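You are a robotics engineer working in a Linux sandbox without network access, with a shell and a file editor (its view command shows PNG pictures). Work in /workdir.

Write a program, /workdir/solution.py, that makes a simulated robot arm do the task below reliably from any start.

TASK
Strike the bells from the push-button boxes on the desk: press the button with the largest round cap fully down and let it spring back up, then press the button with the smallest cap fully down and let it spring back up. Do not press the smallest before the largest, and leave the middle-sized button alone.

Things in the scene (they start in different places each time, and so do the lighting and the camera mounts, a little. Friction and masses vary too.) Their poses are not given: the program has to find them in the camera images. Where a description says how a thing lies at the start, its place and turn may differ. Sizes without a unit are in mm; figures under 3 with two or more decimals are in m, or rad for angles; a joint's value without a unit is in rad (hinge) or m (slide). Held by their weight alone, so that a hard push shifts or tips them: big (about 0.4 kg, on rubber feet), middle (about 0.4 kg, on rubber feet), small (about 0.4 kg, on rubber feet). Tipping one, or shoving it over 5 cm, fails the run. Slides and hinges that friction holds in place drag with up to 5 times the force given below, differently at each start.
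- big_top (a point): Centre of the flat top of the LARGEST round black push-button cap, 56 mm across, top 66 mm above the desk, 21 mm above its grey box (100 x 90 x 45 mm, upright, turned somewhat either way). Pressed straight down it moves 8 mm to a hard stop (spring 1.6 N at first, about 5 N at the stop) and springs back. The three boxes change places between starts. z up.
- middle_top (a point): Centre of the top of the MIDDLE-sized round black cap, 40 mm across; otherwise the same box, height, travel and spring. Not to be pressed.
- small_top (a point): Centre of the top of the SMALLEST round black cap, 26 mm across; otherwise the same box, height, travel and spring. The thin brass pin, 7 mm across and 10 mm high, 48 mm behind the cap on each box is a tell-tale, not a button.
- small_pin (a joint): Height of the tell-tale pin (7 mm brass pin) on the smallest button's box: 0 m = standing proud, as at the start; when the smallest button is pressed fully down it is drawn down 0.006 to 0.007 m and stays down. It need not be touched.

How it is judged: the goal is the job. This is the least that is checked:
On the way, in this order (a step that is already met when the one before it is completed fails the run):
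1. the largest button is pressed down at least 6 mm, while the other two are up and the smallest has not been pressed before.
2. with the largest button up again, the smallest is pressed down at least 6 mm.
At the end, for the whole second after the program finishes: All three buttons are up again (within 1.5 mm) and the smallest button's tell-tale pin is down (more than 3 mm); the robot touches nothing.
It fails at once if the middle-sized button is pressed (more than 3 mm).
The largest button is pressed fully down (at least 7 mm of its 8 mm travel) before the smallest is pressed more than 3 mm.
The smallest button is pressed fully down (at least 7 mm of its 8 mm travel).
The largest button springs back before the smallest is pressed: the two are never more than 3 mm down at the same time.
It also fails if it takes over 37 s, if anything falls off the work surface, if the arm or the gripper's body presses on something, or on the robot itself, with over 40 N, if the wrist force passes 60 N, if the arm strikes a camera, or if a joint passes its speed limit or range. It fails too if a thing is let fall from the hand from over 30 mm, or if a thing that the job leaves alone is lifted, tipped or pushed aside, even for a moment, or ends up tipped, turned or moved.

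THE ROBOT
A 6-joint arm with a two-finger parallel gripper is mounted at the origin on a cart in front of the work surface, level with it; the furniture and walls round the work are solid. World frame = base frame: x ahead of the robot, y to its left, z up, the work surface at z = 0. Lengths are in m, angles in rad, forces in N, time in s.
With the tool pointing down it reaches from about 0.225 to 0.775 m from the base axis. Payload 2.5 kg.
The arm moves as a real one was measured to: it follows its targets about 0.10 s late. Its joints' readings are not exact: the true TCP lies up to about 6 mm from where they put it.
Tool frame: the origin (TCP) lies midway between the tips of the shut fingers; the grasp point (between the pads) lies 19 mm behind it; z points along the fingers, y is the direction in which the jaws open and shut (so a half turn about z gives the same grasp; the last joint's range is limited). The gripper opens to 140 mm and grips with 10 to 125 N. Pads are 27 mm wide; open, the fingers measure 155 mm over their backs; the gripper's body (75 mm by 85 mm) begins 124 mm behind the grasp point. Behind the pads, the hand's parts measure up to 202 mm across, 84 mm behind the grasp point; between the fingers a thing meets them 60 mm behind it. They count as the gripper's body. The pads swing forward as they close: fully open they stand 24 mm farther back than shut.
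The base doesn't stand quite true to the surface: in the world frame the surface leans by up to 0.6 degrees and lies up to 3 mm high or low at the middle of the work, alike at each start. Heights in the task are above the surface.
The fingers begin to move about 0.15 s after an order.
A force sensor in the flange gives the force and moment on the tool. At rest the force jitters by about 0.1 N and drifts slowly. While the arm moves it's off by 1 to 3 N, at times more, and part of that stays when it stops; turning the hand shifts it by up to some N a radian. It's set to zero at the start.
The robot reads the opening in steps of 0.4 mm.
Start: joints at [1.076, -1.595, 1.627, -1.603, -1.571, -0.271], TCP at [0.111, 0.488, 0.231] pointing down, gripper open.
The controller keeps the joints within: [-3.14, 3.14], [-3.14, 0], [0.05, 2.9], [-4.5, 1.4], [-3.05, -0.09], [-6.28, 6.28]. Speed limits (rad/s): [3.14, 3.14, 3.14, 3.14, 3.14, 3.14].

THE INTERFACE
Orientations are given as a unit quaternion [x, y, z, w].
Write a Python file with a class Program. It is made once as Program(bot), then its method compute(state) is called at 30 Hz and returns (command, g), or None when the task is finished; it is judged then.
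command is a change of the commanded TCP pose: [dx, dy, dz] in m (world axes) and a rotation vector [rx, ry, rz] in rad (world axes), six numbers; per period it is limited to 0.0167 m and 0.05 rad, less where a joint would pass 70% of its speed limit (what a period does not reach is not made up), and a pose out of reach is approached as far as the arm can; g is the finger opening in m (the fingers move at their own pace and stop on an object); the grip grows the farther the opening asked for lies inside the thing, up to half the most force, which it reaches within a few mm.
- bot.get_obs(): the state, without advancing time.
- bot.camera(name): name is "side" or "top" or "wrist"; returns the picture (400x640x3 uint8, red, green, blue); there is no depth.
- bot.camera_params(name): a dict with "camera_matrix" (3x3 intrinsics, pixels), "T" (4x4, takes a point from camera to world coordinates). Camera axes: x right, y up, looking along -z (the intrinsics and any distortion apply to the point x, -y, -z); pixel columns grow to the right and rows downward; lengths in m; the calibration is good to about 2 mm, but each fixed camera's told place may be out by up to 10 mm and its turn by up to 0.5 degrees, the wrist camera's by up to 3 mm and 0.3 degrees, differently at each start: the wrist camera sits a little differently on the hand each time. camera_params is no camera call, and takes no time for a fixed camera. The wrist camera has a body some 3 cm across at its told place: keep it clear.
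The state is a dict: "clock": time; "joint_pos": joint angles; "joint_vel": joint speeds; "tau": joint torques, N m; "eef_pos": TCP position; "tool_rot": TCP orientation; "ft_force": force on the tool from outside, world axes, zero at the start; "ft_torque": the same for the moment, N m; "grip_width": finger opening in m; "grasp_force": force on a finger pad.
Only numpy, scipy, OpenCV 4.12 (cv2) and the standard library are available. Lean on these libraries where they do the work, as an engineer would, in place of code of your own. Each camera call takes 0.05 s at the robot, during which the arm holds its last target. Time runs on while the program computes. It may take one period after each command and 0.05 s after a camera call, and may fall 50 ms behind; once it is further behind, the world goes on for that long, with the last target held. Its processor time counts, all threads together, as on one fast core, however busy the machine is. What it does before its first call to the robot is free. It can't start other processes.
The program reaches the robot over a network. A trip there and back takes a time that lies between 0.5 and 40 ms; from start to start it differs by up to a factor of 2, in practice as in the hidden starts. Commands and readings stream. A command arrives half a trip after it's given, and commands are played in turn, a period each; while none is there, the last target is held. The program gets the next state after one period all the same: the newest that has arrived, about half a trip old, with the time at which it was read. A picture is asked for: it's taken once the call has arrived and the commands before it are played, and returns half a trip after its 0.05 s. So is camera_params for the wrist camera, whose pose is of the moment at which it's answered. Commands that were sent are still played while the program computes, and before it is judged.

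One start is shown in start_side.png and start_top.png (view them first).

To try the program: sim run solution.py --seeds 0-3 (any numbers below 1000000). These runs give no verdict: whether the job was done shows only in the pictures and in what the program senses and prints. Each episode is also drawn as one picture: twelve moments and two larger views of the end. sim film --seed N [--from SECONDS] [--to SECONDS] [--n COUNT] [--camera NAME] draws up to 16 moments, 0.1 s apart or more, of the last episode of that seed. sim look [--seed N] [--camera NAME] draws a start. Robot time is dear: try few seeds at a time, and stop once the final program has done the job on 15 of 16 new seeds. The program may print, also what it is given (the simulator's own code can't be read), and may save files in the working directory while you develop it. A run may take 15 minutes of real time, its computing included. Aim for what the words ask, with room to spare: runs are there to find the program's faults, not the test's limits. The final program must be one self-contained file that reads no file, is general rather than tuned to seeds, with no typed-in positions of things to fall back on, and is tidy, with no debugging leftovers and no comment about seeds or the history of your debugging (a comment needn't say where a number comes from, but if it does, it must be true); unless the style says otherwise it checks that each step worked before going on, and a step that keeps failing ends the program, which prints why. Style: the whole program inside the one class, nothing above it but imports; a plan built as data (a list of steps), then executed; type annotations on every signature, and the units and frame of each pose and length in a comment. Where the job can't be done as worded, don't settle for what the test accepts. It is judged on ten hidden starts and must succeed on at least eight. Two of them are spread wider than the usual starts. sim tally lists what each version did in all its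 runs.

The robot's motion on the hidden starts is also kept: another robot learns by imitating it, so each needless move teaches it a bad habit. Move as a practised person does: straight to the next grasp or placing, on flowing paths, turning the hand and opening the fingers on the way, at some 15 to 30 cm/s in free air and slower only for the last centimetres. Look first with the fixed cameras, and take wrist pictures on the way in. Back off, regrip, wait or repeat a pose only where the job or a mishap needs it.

View /workdir/start_side.png

View /workdir/start_top.png

```bash
cd /workdir; ls -la; sim --help; sim run --help; sim look --help; sim film --help
```

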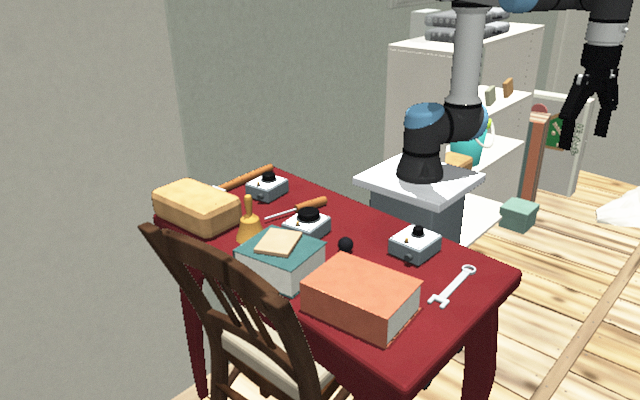

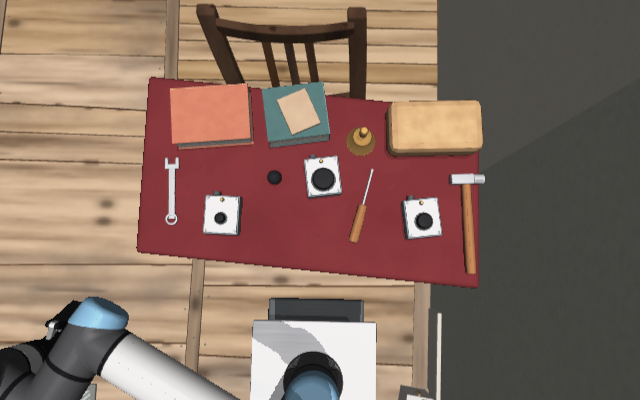

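```text
total 700
drwxr-xr-x  3 agent agent   4096 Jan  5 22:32 .
drwxr-xr-x 23 root  root    4096 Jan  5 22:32 ..
drwxr-xr-x  2 agent agent   4096 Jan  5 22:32 pics
-rw-r--r--  1 agent agent 432645 Jan  1  1970 start_side.png
-rw-r--r--  1 agent agent 268890 Jan  1  1970 start_top.png
usage: sim [-h] {run,look,film,tally} ...

positional arguments:
  {run,look,film,tally}

options:
  -h, --help            show this help message and exit
usage: sim run [-h] [--seeds SEEDS] [--film] program

positional arguments:
  program

options:
  -h, --help     show this help message and exit
  --seeds SEEDS
  --film
usage: sim look [-h] [--seed SEED] [--camera CAMERA]

options:
  -h, --help       show this help message and exit
  --seed SEED
  --camera CAMERA
usage: sim film [-h] [--seed SEED] [--from START] [--to STOP] [--n N]
                [--camera CAMERA]

options:
  -h, --help       show this help message and exit
  --seed SEED
  --from START
  --to STOP
  --n N
  --camera CAMERA
```

```bash
cd /workdir; for s in 1 2 3 4 5 6; do sim look --seed $s --camera top; done; sim look --seed 1 --camera wrist; sim look --seed 1; ls pics; sim tally; python3 -c "import cv2,scipy;print(cv2.__version__,scipy.__version__)"
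```

```text
picture: /workdir/pics/look_1.png
picture: /workdir/pics/look_2.png
picture: /workdir/pics/look_3.png
picture: /workdir/pics/look_4.png
picture: /workdir/pics/look_5.png
picture: /workdir/pics/look_6.png
picture: /workdir/pics/look_7.png
picture: /workdir/pics/look_8.png
look_1.png
look_2.png
look_3.png
look_4.png
look_5.png
look_6.png
look_7.png
look_8.png
no runs yet
4.12.0 1.16.1
```

```bash
cd /workdir; python3 -c "
import cv2,numpy as np
im=[cv2.imread(f'pics/look_{i}.png') for i in range(1,9)]
print([i.shape for i in im])
cv2.imwrite('m.png',np.vstack([np.hstack(im[i:i+2]) for i in range(0,8,2)]))"
```

View /workdir/m.png

```text
[(400, 640, 3), (400, 640, 3), (400, 640, 3), (400, 640, 3), (400, 640, 3), (400, 640, 3), (400, 640, 3), (400, 640, 3)]
```

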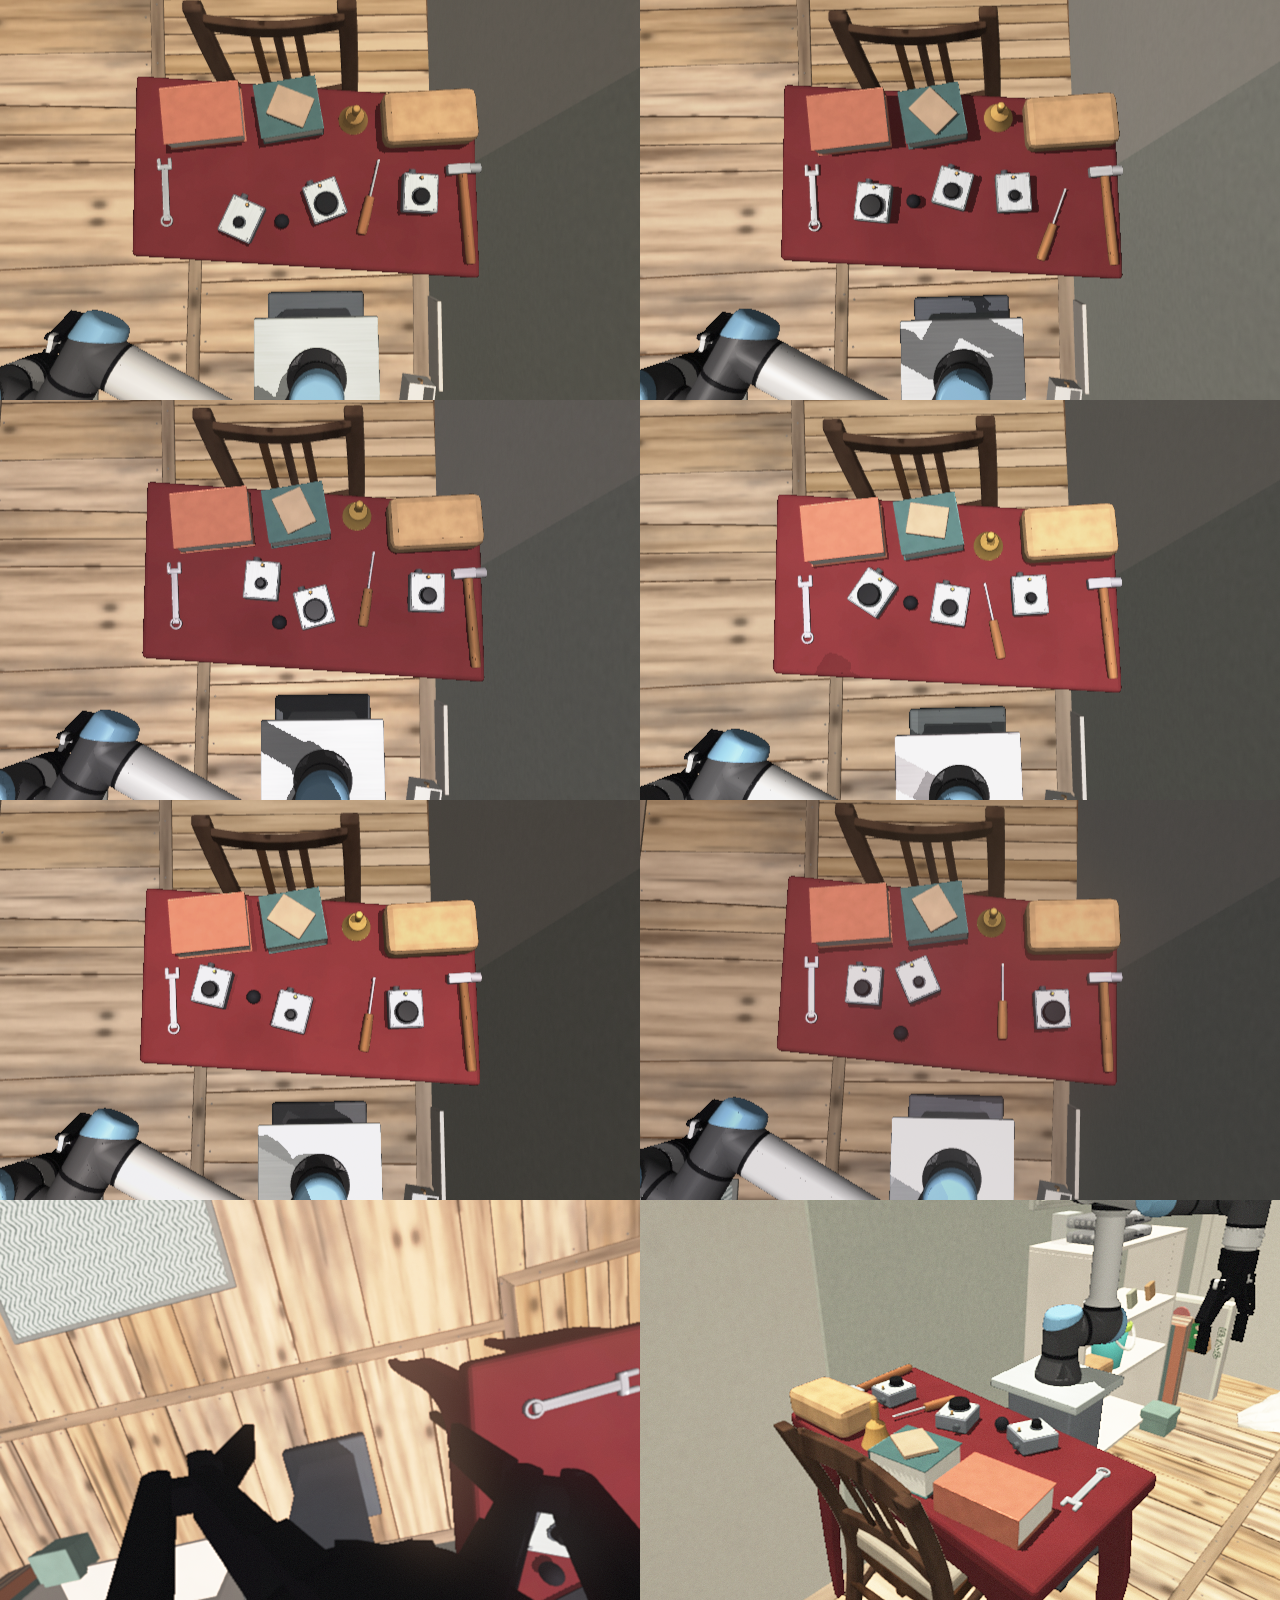

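```bash
cd /workdir; mkdir -p d; cat > probe.py <<'E'
import numpy as np, cv2, pickle
class Program:
    def __init__(s,bot):
        s.b=bot; s.n=0
    def compute(s,st):
        s.n+=1
        if s.n%5==0: print(round(st['clock'],2),st['grip_width'],st['grasp_force'],st['ft_force'])
        if s.n==60:
            print(st)
            D={}
            for c in('top','side','wrist'):
                D[c]=(s.b.camera(c),s.b.camera_params(c)); print(c,D[c][1])
            D['st']=st
            pickle.dump(D,open('d/probe.pkl','wb'))
            cv2.imwrite('d/w.png',D['wrist'][0][...,::-1])
            return None
        return np.zeros(6),0.0
E
sim run probe.py --seeds 1
```

View /workdir/d/w.png

```text
seed 1: ran (3.56 s)
  peaks (forces smoothed over 0.04 s; joint_speed as a share of its limit): {'wrist_N': 0.33, 'joint_speed': 0.0}
  printed:
    0.12 0.140049 0.0 [ 0.27984382 -0.00361697 -0.09089123]
    0.28 0.113316 0.0 [ 0.14197788  0.04181102 -0.31590523]
    0.45 0.07182 0.0 [-0.01502052  0.07571869  0.10675641]
    0.62 0.030324 0.0 [ 0.00205905 -0.01525419  0.03073675]
    0.78 0.0 0.0 [-0.06159786  0.07942704 -0.01427933]
    0.95 0.0 0.0 [ 0.04349343 -0.07620779 -0.10953251]
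    1.12 0.0 0.0 [ 0.06387215  0.09310617 -0.01422064]
    1.28 0.0 0.0 [-0.09709948  0.13718998 -0.06984272]
    1.45 0.0 0.0 [ 0.02944615  0.15107556 -0.18412731]
    1.62 0.0 0.0 [0.04068251 0.28635447 0.28273474]
    1.78 0.0 0.0 [-0.0043077   0.05650713 -0.17257305]
    1.95 0.0 0.0 [ 0.03911813  0.14447095 -0.09696159]
    {'clock': 1.95, 'joint_pos': array([ 1.075668, -1.594512,  1.627224, -1.6035  , -1.5708  , -0.271296]), 'joint_vel': array([-4.15154659e-04,  4.45491664e-05,  3.16204351e-04,  2.56163271e-04,
           -7.67460705e-04, -9.85026533e-04]), 'tau': array([ -0.09869508, -22.62941475, -23.67723941,  -2.61843561,
            -0.03528142,   0.04716774]), 'eef_pos': array([0.11097499, 0.48752843, 0.23119284]), 'tool_rot': array([ 7.81654645e-01,  6.23711484e-01, -3.11228677e-06,  3.31973769e-06]), 'ft_force': array([ 0.03911813,  0.14447095, -0.09696159]), 'ft_torque': array([-0.00183108, -0.01163586,  0.0029282 ]), 'grasp_force': 0.0, 'grip_width': 0.0}
    top {'camera_matrix': array([[536.29020951,   0.        , 319.42672258],
           [  0.        , 536.29020951, 201.07309239],
           [  0.        ,   0.        ,   1.        ]]), 'T': array([[-0.01908321,  0.9959919 , -0.08738396,  0.31966369],
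           [-0.99981569, -0.01882643,  0.00376184,  0.00160607],
           [ 0.00210163,  0.08743964,  0.9961676 ,  1.39460063],
           [ 0.        ,  0.        ,  0.        ,  1.        ]])}
    side {'camera_matrix': array([[513.2694992 ,   0.        , 317.92534625],
           [  0.        , 513.2694992 , 196.00363024],
           [  0.        ,   0.        ,   1.        ]]), 'T': array([[-0.67467166, -0.31654153,  0.66679803,  1.35273427],
           [ 0.73810221, -0.2834225 ,  0.61227184,  0.80416324],
           [-0.0048239 ,  0.90524756,  0.42485714,  0.66103348],
           [ 0.        ,  0.        ,  0.        ,  1.        ]])}
    wrist {'camera_matrix': array([[290.77957087,   0.        , 328.34249162],
           [  0.        , 290.77957087, 202.21631481],
           [  0.        ,   0.        ,   1.        ]]), 'T': array([[ 0.97489772,  0.21727964,  0.04862086,  0.10835981],
           [-0.22264779,  0.95286339,  0.20610512,  0.56015383],
           [-0.00154659, -0.21175674,  0.97732118,  0.45592241],
           [ 0.        ,  0.        ,  0.        ,  1.        ]])}
seed 1 drawn, picture: /workdir/pics/film_1_1.png
1 run
```

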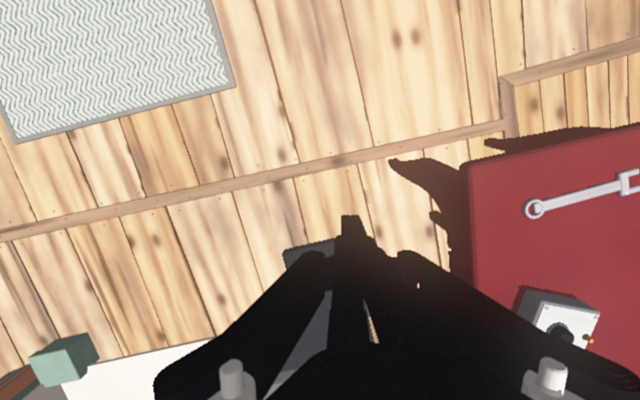

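```bash
cd /workdir; python3 -c "
import cv2,numpy as np
im=[cv2.resize(cv2.imread(f'pics/look_{i}.png')[150:250,180:460],None,fx=5,fy=5,interpolation=cv2.INTER_CUBIC) for i in (2,3,6)]
cv2.imwrite('m.png',np.vstack(im))"; for s in $(seq 10 49); do sim look --seed $s --camera top; done | tail -1
```

View /workdir/m.png

```text
picture: /workdir/pics/look_48.png
```

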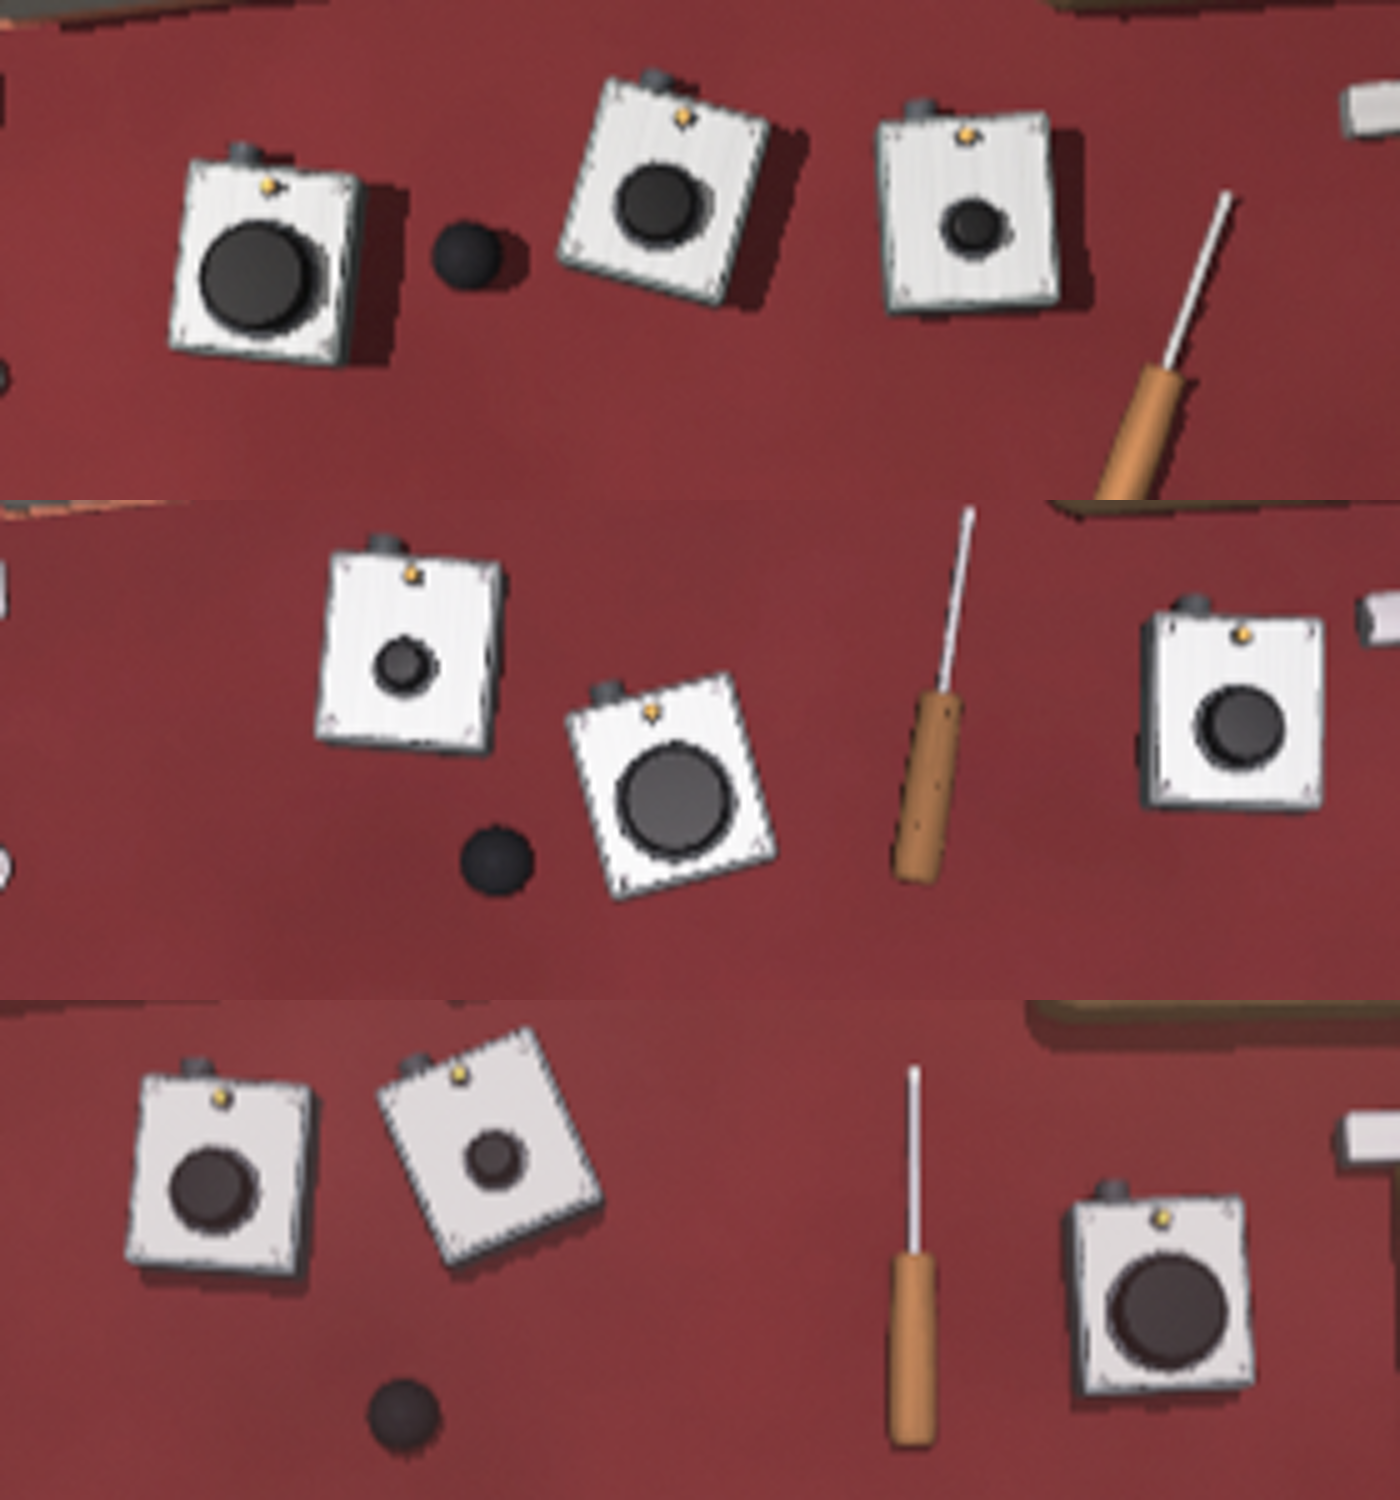

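```bash
cd /workdir; cat > det.py <<'E'
import numpy as np, cv2, pickle,time
def rectify(img,K,T,org,shape,res,z):
    P=K@np.diag([1,-1,-1])@np.linalg.inv(T)[:3]
    H=P@np.array([[res,0,org[0]],[0,res,org[1]],[0,0,z],[0,0,1]])
    return cv2.warpPerspective(img,H,shape,flags=cv2.INTER_LINEAR|cv2.WARP_INVERSE_MAP,borderMode=cv2.BORDER_REPLICATE)
def scores(v,res,radii):
    v=v.astype(np.float32); r_,g_,b_=cv2.split(v)
    lo=cv2.min(cv2.min(r_,g_),b_); hi=cv2.max(cv2.max(r_,g_),b_)
    L=cv2.GaussianBlur(np.log(lo+10),(0,0),0.8)
    gx,gy=cv2.Sobel(L,-1,1,0,scale=1/8),cv2.Sobel(L,-1,0,1,scale=1/8)
    m=cv2.magnitude(gx,gy); n=cv2.dilate(m,np.ones((5,5)))+0.03
    gx/=n; gy/=n
    grey=(lo>0.7*hi).astype(np.float32)
    out=[]
    for r in radii:
        k=int((r+0.010)/res)+1
        y,x=np.mgrid[-k:k+1,-k:k+1]*res; d=np.hypot(x,y)+1e-9
        w=np.exp(-.5*((d-r)/(0.6*res))**2); w/=w.sum()
        s=cv2.filter2D(gx,-1,w*x/d)+cv2.filter2D(gy,-1,w*y/d)
        a=((d>r+.003)&(d<r+.009)).astype(float); a/=a.sum()
        out.append(s*cv2.filter2D(grey,-1,a))
    return out
if __name__=='__main__':
    c=pickle.load(open('d/probe.pkl','rb'))['top'][1]
    ims=[]
    for i in list(range(1,7))+list(range(9,49)):
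        im=cv2.imread(f'pics/look_{i}.png'); t=time.process_time()
        v=rectify(im,c['camera_matrix'],c['T'],(0.2,-0.55),(290,550),0.002,0.058)
        S=scores(v,0.002,[.031,.023,.016]); o=[]; t=time.process_time()-t
        for s,col in zip(S,[(0,255,0),(0,255,255),(255,100,0)]):
            _,a,_,p=cv2.minMaxLoc(s); cv2.circle(s,p,20,0,-1); o.append(f'{a:.2f}/{s.max():.2f}'); cv2.circle(v,p,4,col,-1)
        print(i,o,round(t,3)); ims.append(np.rot90(v[:,50:200])[:,::-1][:,75:475])
    ims+=ims[:2]
    cv2.imwrite('m.png',np.vstack([np.hstack(ims[i:i+4]) for i in range(0,48,4)]))
E
python3 det.py
```

View /workdir/m.png

```text
1 ['0.73/0.21', '0.73/0.33', '0.68/0.43'] 0.156
2 ['0.72/0.22', '0.71/0.37', '0.70/0.40'] 0.062
3 ['0.66/0.20', '0.70/0.24', '0.71/0.38'] 0.061
4 ['0.67/0.18', '0.68/0.30', '0.67/0.34'] 0.059
5 ['0.63/0.25', '0.66/0.35', '0.68/0.48'] 0.06
6 ['0.72/0.19', '0.73/0.30', '0.74/0.34'] 0.058
9 ['0.62/0.18', '0.66/0.34', '0.67/0.35'] 0.058
10 ['0.74/0.22', '0.73/0.40', '0.72/0.38'] 0.058
11 ['0.59/0.19', '0.61/0.29', '0.63/0.31'] 0.059
12 ['0.77/0.20', '0.75/0.28', '0.77/0.32'] 0.059
13 ['0.74/0.20', '0.74/0.30', '0.73/0.35'] 0.059
14 ['0.73/0.20', '0.76/0.31', '0.73/0.31'] 0.058
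15 ['0.66/0.24', '0.68/0.31', '0.70/0.39'] 0.06
16 ['0.78/0.20', '0.79/0.32', '0.79/0.39'] 0.058
17 ['0.63/0.19', '0.68/0.33', '0.66/0.36'] 0.06
18 ['0.64/0.22', '0.67/0.32', '0.71/0.37'] 0.059
19 ['0.70/0.32', '0.74/0.37', '0.73/0.45'] 0.06
20 ['0.68/0.19', '0.72/0.34', '0.73/0.38'] 0.06
21 ['0.62/0.23', '0.64/0.32', '0.65/0.43'] 0.059
22 ['0.71/0.22', '0.73/0.38', '0.71/0.39'] 0.058
23 ['0.71/0.19', '0.75/0.28', '0.78/0.33'] 0.058
24 ['0.69/0.24', '0.73/0.39', '0.76/0.38'] 0.057
25 ['0.66/0.19', '0.72/0.29', '0.70/0.32'] 0.057
26 ['0.63/0.19', '0.70/0.34', '0.73/0.36'] 0.058
27 ['0.72/0.19', '0.72/0.29', '0.75/0.37'] 0.059
28 ['0.63/0.20', '0.64/0.33', '0.66/0.37'] 0.059
29 ['0.70/0.21', '0.75/0.36', '0.74/0.40'] 0.06
30 ['0.65/0.18', '0.67/0.30', '0.70/0.38'] 0.059
31 ['0.65/0.18', '0.65/0.31', '0.65/0.35'] 0.059
32 ['0.68/0.21', '0.66/0.36', '0.66/0.38'] 0.059
33 ['0.73/0.20', '0.76/0.36', '0.74/0.36'] 0.059
34 ['0.72/0.20', '0.76/0.37', '0.76/0.41'] 0.059
35 ['0.67/0.27', '0.72/0.33', '0.74/0.48'] 0.06
36 ['0.67/0.19', '0.70/0.32', '0.69/0.34'] 0.059
37 ['0.73/0.20', '0.76/0.34', '0.76/0.36'] 0.06
38 ['0.64/0.29', '0.67/0.34', '0.66/0.48'] 0.059
39 ['0.73/0.20', '0.75/0.30', '0.75/0.37'] 0.058
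40 ['0.76/0.20', '0.74/0.32', '0.75/0.33'] 0.058
41 ['0.70/0.20', '0.73/0.33', '0.77/0.34'] 0.058
42 ['0.66/0.21', '0.67/0.32', '0.68/0.45'] 0.058
43 ['0.70/0.23', '0.72/0.32', '0.75/0.36'] 0.059
44 ['0.70/0.21', '0.71/0.39', '0.69/0.41'] 0.059
45 ['0.67/0.18', '0.66/0.30', '0.72/0.33'] 0.061
46 ['0.73/0.21', '0.78/0.29', '0.70/0.36'] 0.059
47 ['0.64/0.21', '0.67/0.32', '0.67/0.38'] 0.059
48 ['0.70/0.21', '0.75/0.31', '0.75/0.35'] 0.058
```

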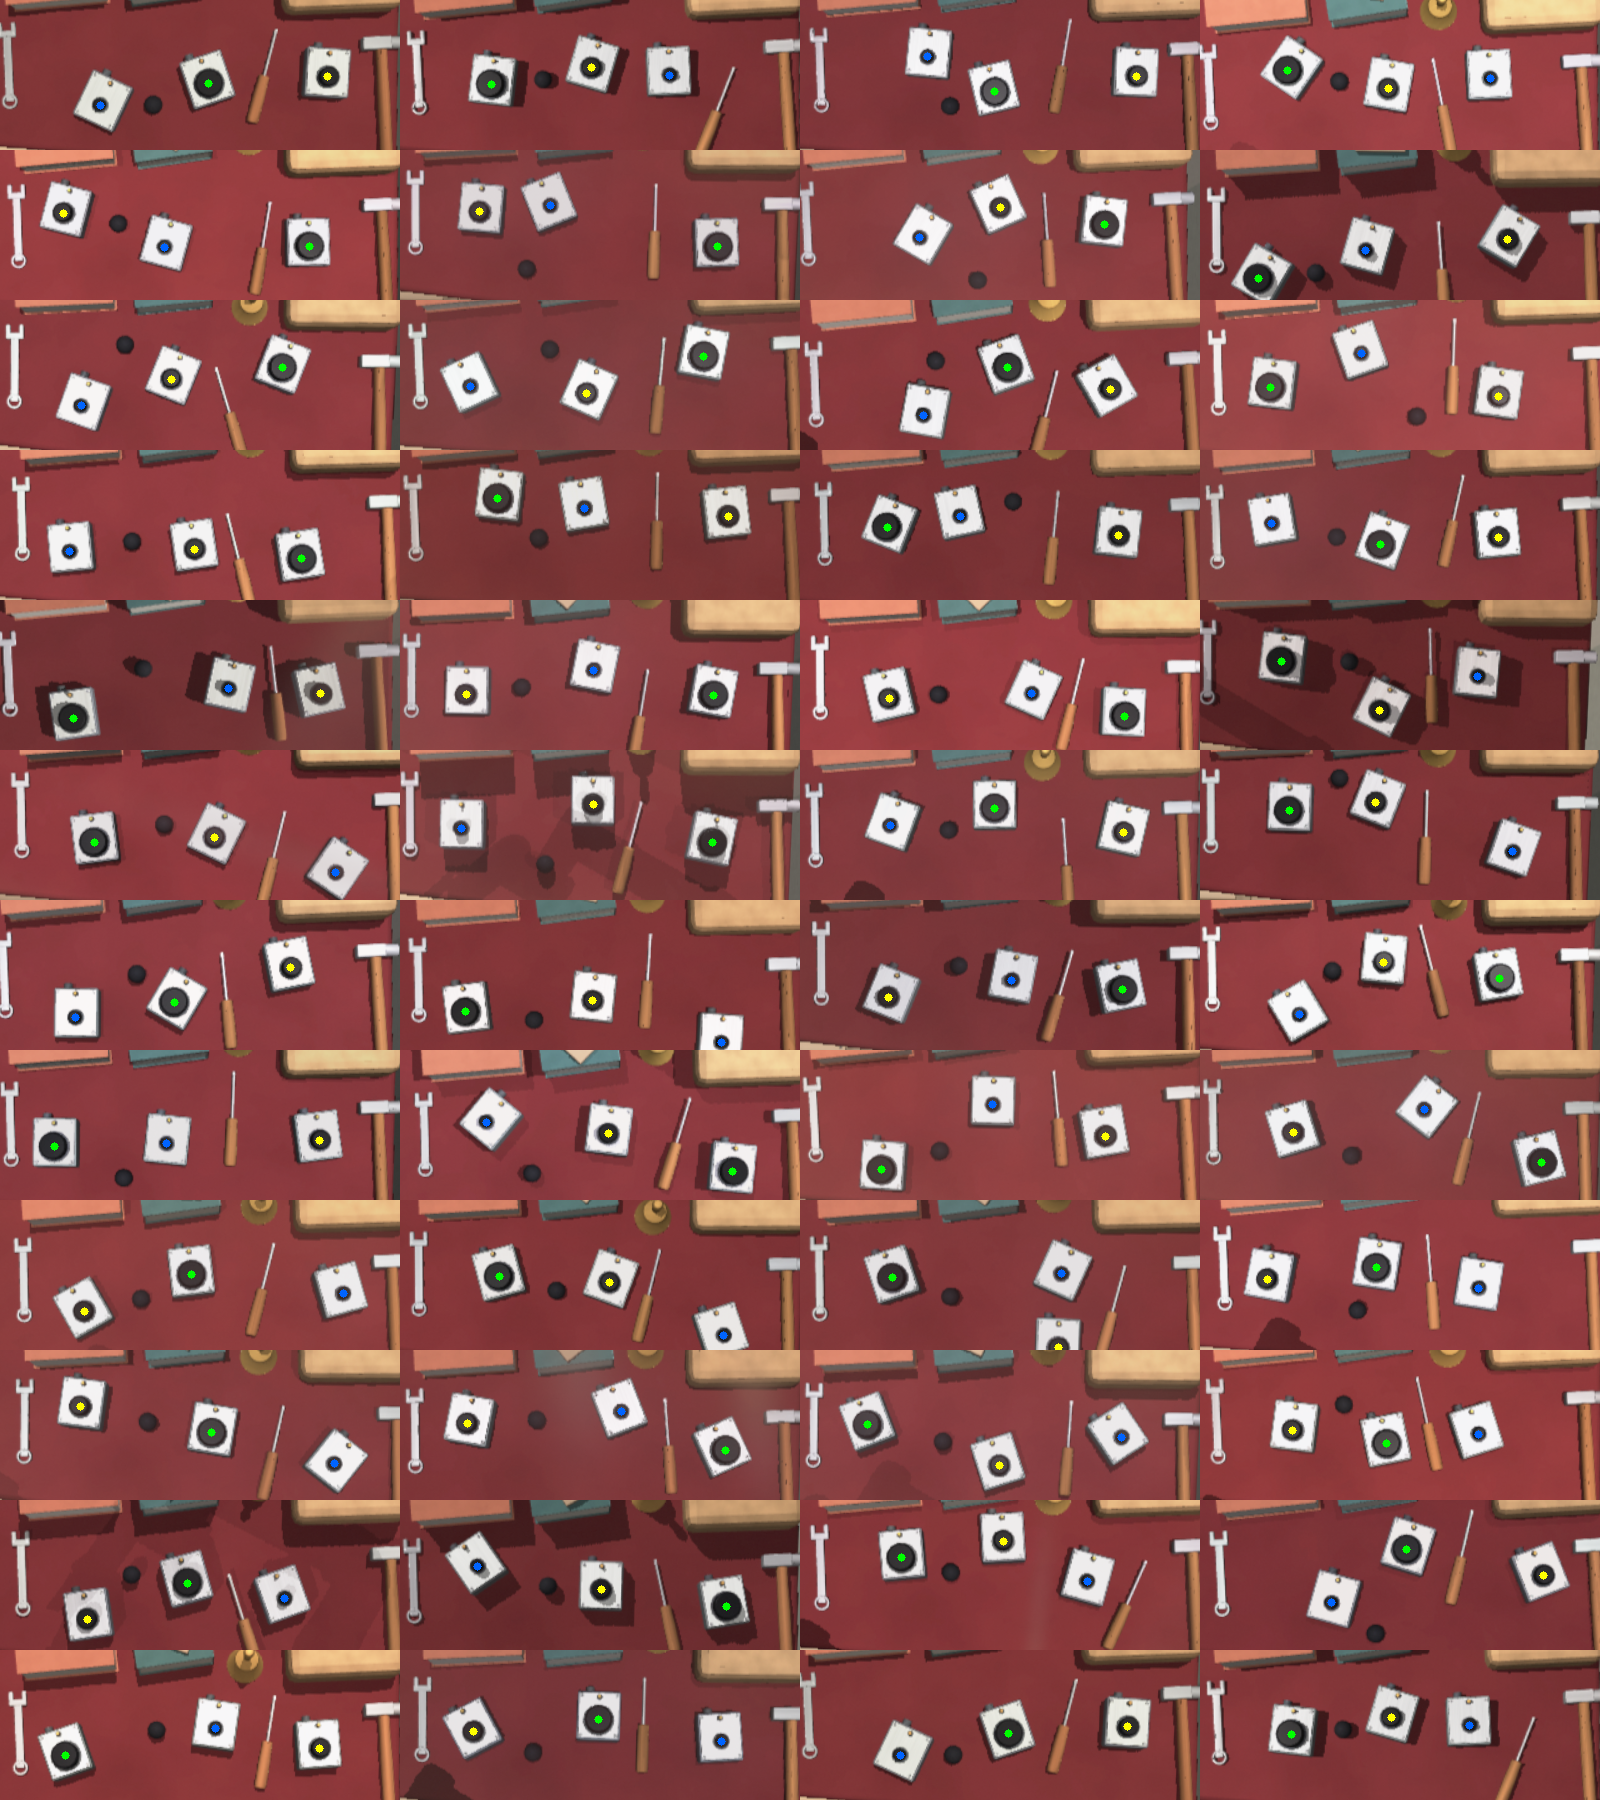

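```bash
cd /workdir; cat > probe2.py <<E
$(sed '/^if __name__/,$d' det.py)
E
cat >> probe2.py <<'E'
from scipy.spatial.transform import Rotation as R
from scipy.interpolate import BPoly
class Program:
    def __init__(s,bot):
        s.b=bot; s.st=bot.get_obs(); s.p=s.st['eef_pos'].copy(); s.g=s.run(); s.log=[]; s.pics=[]
    def compute(s,st):
        s.st=st; s.log.append((st,s.p.copy()))
        o=next(s.g,None)
        if o is None: pickle.dump((s.log,s.pics,s.caps,s.w0),open('d/p2.pkl','wb'))
        return o
    def to(s,p,dy=0):
        d=p-s.p; s.p=p.copy(); return np.r_[d,0,0,dy],0.0
    def pic(s,k,par=False):
        a=s.b.get_obs(); im=s.b.camera('wrist'); b=s.b.get_obs()
        s.pics.append((k,a,im,b,s.b.camera_params('wrist') if par else None))
    def run(s):
        s.w0=(s.b.camera_params('wrist'),s.st)
        c=s.b.camera_params('top'); v=rectify(s.b.camera('top'),c['camera_matrix'],c['T'],(0.2,-0.55),(290,550),0.002,0.058)
        s.caps=[np.r_[np.array(cv2.minMaxLoc(x)[3])*.002+(0.2,-0.55),.066] for x in scores(v,.002,[.031,.023,.016])]
        print(s.caps); Z=np.array([0,0,1.])
        for k in (0,2):
            g=s.caps[k]+.02*Z; a=s.p.copy()
            dy=np.arctan2(g[1],g[0])-np.arctan2(a[1],a[0])
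            C=[a,g+.07*Z,g+.07*Z,g] if k==0 else [a,a+.06*Z,a+.06*Z,g+.06*Z,g+.06*Z,g]
            B=BPoly(np.array(C)[:,None],[0,1]); N=100 if k==0 else 60; u0=0; marks=[.12,.07,.04,.015,.003]
            for i in range(1,N+1):
                u=i/N; u=u*u*(3-2*u); yield s.to(B(u),dy*(u-u0)); u0=u
                if marks and np.linalg.norm((s.st['eef_pos']-g)[:2])<marks[0]: marks.pop(0); s.pic(k)
            for i in range(8): yield s.to(s.p)
            s.pic(k,True); f0=s.st['ft_force'][2]
            while s.st['ft_force'][2]-f0<11 and s.p[2]>.044: yield s.to(s.p-Z*(.0008 if s.p[2]>.07 else .0003))
            for i in range(8): yield s.to(s.p)
            while s.p[2]<.08: yield s.to(s.p+Z*.001)
E
sim run probe2.py --seeds 1
cat > an.py <<'E'
from det import *
from scipy.spatial.transform import Rotation as R
np.set_printoptions(precision=4,suppress=True,linewidth=150)
log,pics,caps,w0=pickle.load(open('d/p2.pkl','rb'))
def M(s):
    T=np.eye(4);T[:3,:3]=R.from_quat(s['tool_rot']).as_matrix();T[:3,3]=s['eef_pos'];return T
HE=np.linalg.inv(M(w0[1]))@w0[0]['T'];print(HE)
for k,a,im,b,p in pics:
    print(k,a['clock'],b['clock'],[l[0]['clock'] for l in log if l[0]['clock']>a['clock']][0],a['eef_pos'],b['eef_pos'])
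    if p: print(np.linalg.inv(M(b))@p['T'])
for s,p in log:
    if p[2]<.08: print(f"{s['clock']:.2f} {p[2]*1e3:.1f} {s['eef_pos'][2]*1e3:.2f}",s['ft_force'].round(1))
cv2.imwrite('m.png',np.vstack([np.hstack([p[2][60:360,120:600,::-1] for p in pics[i:i+3]]) for i in range(0,12,3)]))
E
python3 an.py
```

View /workdir/m.png

```text
seed 1: ran (14.48 s)
  peaks (forces smoothed over 0.04 s; joint_speed as a share of its limit): {'wrist_N': 32.04, 'joint_speed': 0.4}
  printed:
    [array([ 0.432, -0.018,  0.066]), array([ 0.446, -0.256,  0.066]), array([0.388, 0.198, 0.066])]
seed 1 drawn, picture: /workdir/pics/film_2_1.png
1 run
[[-0.0007  0.9773  0.2118  0.0702]
 [ 1.      0.0004  0.0017 -0.0187]
 [ 0.0016  0.2118 -0.9773 -0.2247]
 [ 0.      0.      0.      1.    ]]
0 1.7417 1.825 1.8583 [0.372  0.077  0.1646] [0.3826 0.0601 0.1605]
0 2.025 2.1083 2.1417 [0.3964 0.0383 0.1546] [0.4035 0.027  0.1507]
0 2.275 2.3667 2.4 [0.4108 0.0156 0.1462] [0.4158 0.0076 0.1421]
0 2.6667 2.75 2.7833 [ 0.4249 -0.0069  0.1314] [ 0.4271 -0.0103  0.1271]
0 3.05 3.1417 3.175 [ 0.4305 -0.0156  0.1156] [ 0.4311 -0.0167  0.1111]
0 4.1417 4.225 4.2917 [ 0.432 -0.018  0.086] [ 0.432 -0.018  0.086]
[[-0.0008  0.9773  0.2118  0.0702]
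 [ 1.      0.0004  0.0017 -0.0186]
 [ 0.0015  0.2118 -0.9773 -0.2247]
 [ 0.      0.      0.      1.    ]]
2 8.3917 8.4833 8.5167 [0.412  0.0824 0.139 ] [0.4066 0.1083 0.1395]
2 8.65 8.7333 8.7667 [0.4015 0.1329 0.1386] [0.3978 0.1512 0.1367]
2 8.8 8.8833 8.9167 [0.396  0.1588 0.1356] [0.3944 0.1672 0.1337]
2 9.1167 9.2083 9.2417 [0.3905 0.1864 0.1246] [0.389  0.1926 0.1176]
2 9.3417 9.425 9.4583 [0.3886 0.1955 0.1123] [0.3883 0.1969 0.1061]
2 9.9917 10.075 10.15 [0.388 0.198 0.086] [0.388 0.198 0.086]
[[-0.0007  0.9773  0.2117  0.0702]
 [ 1.      0.0004  0.0017 -0.0187]
 [ 0.0016  0.2117 -0.9773 -0.2247]
 [ 0.      0.      0.      1.    ]]
4.53 79.6 82.62 [-4.7  0.7  0.2]
4.56 78.8 81.82 [-5.3  0.7  0.4]
4.59 78.0 81.02 [-5.5  0.3  0.3]
4.62 77.2 80.23 [-5.   0.3  0.5]
4.66 76.4 79.43 [-5.2  0.1  0.2]
4.69 75.6 78.62 [-5.4  0.   0.1]
4.72 74.8 77.85 [-5.4  0.6  0.6]
4.76 74.0 77.02 [-5.2  0.3  0.5]
4.79 73.2 76.22 [-5.7  0.7  0.8]
4.83 72.4 75.42 [-5.1  1.1  0.4]
4.86 71.6 74.62 [-5.1  0.8  0.9]
4.89 70.8 73.83 [-5.2  0.6  0.7]
4.92 70.0 73.03 [-5.7  0.5  0.3]
4.96 69.2 72.21 [-6.  -0.2  0.4]
4.99 68.9 71.42 [-5.7 -0.2  0.8]
5.03 68.6 70.62 [-5.4  0.2  0.5]
5.06 68.3 69.93 [-5.8  0.6  0.6]
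5.09 68.0 69.38 [-5.7  0.6  0.7]
5.12 67.7 68.94 [-5.1  0.5  0.9]
5.16 67.4 68.58 [-5.3  0.4  0.8]
5.19 67.1 68.26 [-5.4  0.7  1.4]
5.22 66.8 67.95 [-5.2  1.1  0.9]
5.26 66.5 67.65 [-5.5  1.3  0.6]
5.29 66.2 67.35 [-5.7  0.8  0.7]
5.33 65.9 67.05 [-6.2  1.   2.6]
5.36 65.6 66.75 [-6.   0.9  2.3]
5.39 65.3 66.48 [-6.3  1.   2.1]
5.42 65.0 66.19 [-6.1  0.8  2.2]
5.46 64.7 65.90 [-6.2  0.8  2.6]
5.49 64.4 65.60 [-6.2  0.9  3.1]
5.53 64.1 65.31 [-6.3  0.9  3.6]
5.56 63.8 65.04 [-6.1  1.   3.6]
5.59 63.5 64.73 [-6.6  1.3  3.4]
5.62 63.2 64.41 [-7.2  1.2  3.7]
5.66 62.9 64.13 [-7.2  1.1  3.8]
5.69 62.6 63.84 [-7.3  0.9  3.7]
5.72 62.3 63.54 [-7.3  1.1  3.9]
5.76 62.0 63.23 [-7.4  1.2  4. ]
5.79 61.7 62.93 [-7.3  0.9  4. ]
5.83 61.4 62.64 [-7.3  0.6  4.4]
5.86 61.1 62.34 [-7.3  0.8  4.3]
5.89 60.8 62.03 [-7.7  1.1  4.2]
5.92 60.5 61.76 [-7.9  1.4  4.2]
5.96 60.2 61.47 [-7.9  1.2  4.6]
5.99 59.9 61.16 [-8.7  1.   4.8]
6.03 59.6 60.87 [-8.   1.1  4.6]
6.06 59.3 60.56 [-7.8  0.9  5.2]
6.09 59.0 60.28 [-7.8  1.5  5.1]
6.12 58.7 59.98 [-7.8  1.4  5.1]
6.16 58.4 59.67 [-7.7  1.4  5. ]
6.19 58.1 59.39 [-8.2  1.5  5.2]
6.22 57.8 59.09 [-8.4  1.8  6.3]
6.26 57.5 58.87 [-11.8   2.9  14.4]
6.29 57.5 58.73 [-14.1   3.6  19.9]
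6.33 57.5 58.62 [-16.3   4.2  24.8]
6.36 57.5 58.53 [-17.8   4.8  28. ]
6.39 57.5 58.51 [-18.7   4.8  29.4]
6.42 57.5 58.49 [-18.6   5.1  29.7]
6.46 57.5 58.49 [-19.3   5.   29.7]
6.49 57.5 58.49 [-19.1   4.9  29.4]
6.53 57.5 58.50 [-18.8   4.6  29.5]
6.56 58.5 58.53 [-18.7   4.5  29.5]
6.59 59.5 58.53 [-18.6   4.8  28.9]
6.62 60.5 58.68 [-16.1   4.3  22.6]
6.66 61.5 59.00 [-11.6   2.1  10. ]
6.69 62.5 59.44 [-8.6  1.1  4.9]
6.72 63.5 60.11 [-8.   0.6  4.4]
6.76 64.5 60.96 [-7.6  1.1  4. ]
6.79 65.5 61.89 [-7.4  1.2  2.7]
6.83 66.5 62.84 [-7.2  1.5  2.4]
6.86 67.5 63.81 [-6.6  2.1  2.1]
6.89 68.5 64.81 [-6.6  0.7  1.6]
6.92 69.5 65.79 [-6.7  1.4  1.2]
6.96 70.5 66.77 [-6.6  1.6  1.3]
6.99 71.5 67.76 [-4.8  0.7 -0.4]
7.03 72.5 68.74 [-5.3  0.5 -0.1]
7.06 73.5 69.74 [-5.   0.3 -0.8]
7.09 74.5 70.72 [-5.4  0.5 -0.5]
7.12 75.5 71.73 [-5.8  0.9  0.3]
7.16 76.5 72.72 [-5.9  1.2 -0.8]
7.19 77.5 73.72 [-6.1  0.7 -0.6]
7.22 78.5 74.73 [-5.6 -0.1 -0.9]
7.26 79.5 75.72 [-5.8  0.1 -0.6]
10.38 79.6 82.62 [-3.3 -0.8  0.6]
10.42 78.8 81.81 [-3.6 -0.4  0.3]
10.45 78.0 81.02 [-3.3 -0.2  1.3]
10.48 77.2 80.24 [-2.8 -0.4  1. ]
10.52 76.4 79.43 [-3.  -0.8  0.6]
10.55 75.6 78.63 [-3.3 -0.6  0.1]
10.58 74.8 77.83 [-3.1 -0.1  0.2]
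10.62 74.0 77.03 [-2.6 -0.3 -0.1]
10.65 73.2 76.22 [-3.2 -0.4  0.2]
10.68 72.4 75.43 [-3.7 -1.   0.5]
10.72 71.6 74.64 [-3.7 -0.8  0.5]
10.75 70.8 73.83 [-3.1 -0.4  0.1]
10.78 70.0 73.03 [-3.1  0.3  0.2]
10.82 69.2 72.24 [-3.5 -0.   0.4]
10.85 68.9 71.43 [-3.6  0.2  0.8]
10.88 68.6 70.62 [-2.8 -0.6  0.3]
10.92 68.3 69.92 [-2.9 -0.1  0.2]
10.95 68.0 69.36 [-3.1 -0.   0.5]
10.98 67.7 68.95 [-3.2 -0.5  0.4]
11.02 67.4 68.59 [-3.2 -0.3  0.4]
11.05 67.1 68.28 [-3.4 -0.1  0.4]
11.08 66.8 67.95 [-3.7 -0.2  0.9]
11.12 66.5 67.65 [-3.1 -0.3  0.2]
11.15 66.2 67.34 [-3.3 -0.5  0.7]
11.18 65.9 67.08 [-3.7 -0.5  1.8]
11.22 65.6 66.77 [-3.8 -0.4  2.2]
11.25 65.3 66.48 [-3.8 -0.7  2. ]
11.28 65.0 66.19 [-3.9 -0.9  2.1]
11.32 64.7 65.92 [-4.  -0.4  2.3]
11.35 64.4 65.62 [-4.1 -0.7  3.3]
11.38 64.1 65.34 [-4.2 -0.9  3.8]
11.42 63.8 65.07 [-4.5 -0.9  3.5]
11.45 63.5 64.78 [-4.5 -1.2  3.7]
11.48 63.2 64.47 [-4.6 -1.2  4.1]
11.52 62.9 64.20 [-4.5 -1.4  4.2]
11.55 62.6 63.89 [-4.6 -1.1  4.6]
11.58 62.3 63.59 [-4.6 -1.   4.4]
11.62 62.0 63.29 [-5.4 -1.1  4.2]
11.65 61.7 62.99 [-4.9 -1.3  4.5]
11.68 61.4 62.71 [-5.3 -1.7  4.3]
11.72 61.1 62.41 [-5.1 -1.7  4.7]
11.75 60.8 62.11 [-5.  -1.   4.8]
11.78 60.5 61.81 [-5.1 -1.2  4.4]
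11.82 60.2 61.53 [-5.4 -1.2  4.9]
11.85 59.9 61.21 [-5.7 -1.6  5.6]
11.88 59.6 60.91 [-5.7 -1.2  5.3]
11.92 59.3 60.64 [-5.8 -1.2  5.4]
11.95 59.0 60.34 [-5.6 -1.7  5.7]
11.98 58.7 60.02 [-5.3 -1.9  5.5]
12.02 58.4 59.73 [-5.2 -1.7  5.7]
12.05 58.1 59.44 [-5.6 -1.7  6. ]
12.08 57.8 59.16 [-6.  -1.9  8.1]
12.12 57.5 58.97 [-8.3 -2.1 14.2]
12.15 57.5 58.82 [-10.2  -2.6  18.3]
12.18 57.5 58.69 [-11.8  -3.1  22.7]
12.22 57.5 58.61 [-12.7  -3.2  25.5]
12.25 57.5 58.57 [-13.5  -3.2  26.5]
12.28 57.5 58.56 [-13.8  -3.5  26.9]
12.32 57.5 58.56 [-14.1  -3.5  27.1]
12.35 57.5 58.56 [-13.9  -3.7  27.1]
12.38 57.5 58.56 [-14.1  -3.7  26.9]
12.42 58.5 58.56 [-14.   -3.9  27.1]
12.45 59.5 58.57 [-13.8  -3.6  26.8]
12.48 60.5 58.71 [-12.7  -2.9  21.5]
12.52 61.5 59.05 [-9.4 -1.8 12.3]
12.55 62.5 59.45 [-5.4 -1.2  4.7]
12.58 63.5 60.14 [-5.  -0.5  4. ]
12.62 64.5 61.00 [-4.9 -0.7  4.4]
12.65 65.5 61.92 [-5.1 -0.4  4.1]
12.68 66.5 62.87 [-5.2 -0.7  3.6]
12.72 67.5 63.83 [-5.5 -1.2  3.3]
12.75 68.5 64.82 [-5.5 -1.2  2.6]
12.78 69.5 65.81 [-5.2 -0.8  1.8]
12.82 70.5 66.80 [-4.1 -0.6  1.1]
12.85 71.5 67.76 [-3.1 -0.1 -0.2]
12.88 72.5 68.75 [-3.1 -0.5 -0.3]
12.92 73.5 69.73 [-3.  -0.4  0.2]
12.95 74.5 70.73 [-3.2 -0.1  0.4]
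12.98 75.5 71.72 [-2.8 -1.2 -0.3]
13.02 76.5 72.71 [-3.6 -1.4 -0.1]
13.05 77.5 73.73 [-3.8 -0.5  0.2]
13.08 78.5 74.72 [-3.6  0.1 -0.4]
13.12 79.5 75.73 [-3.4 -0.  -0.1]
```

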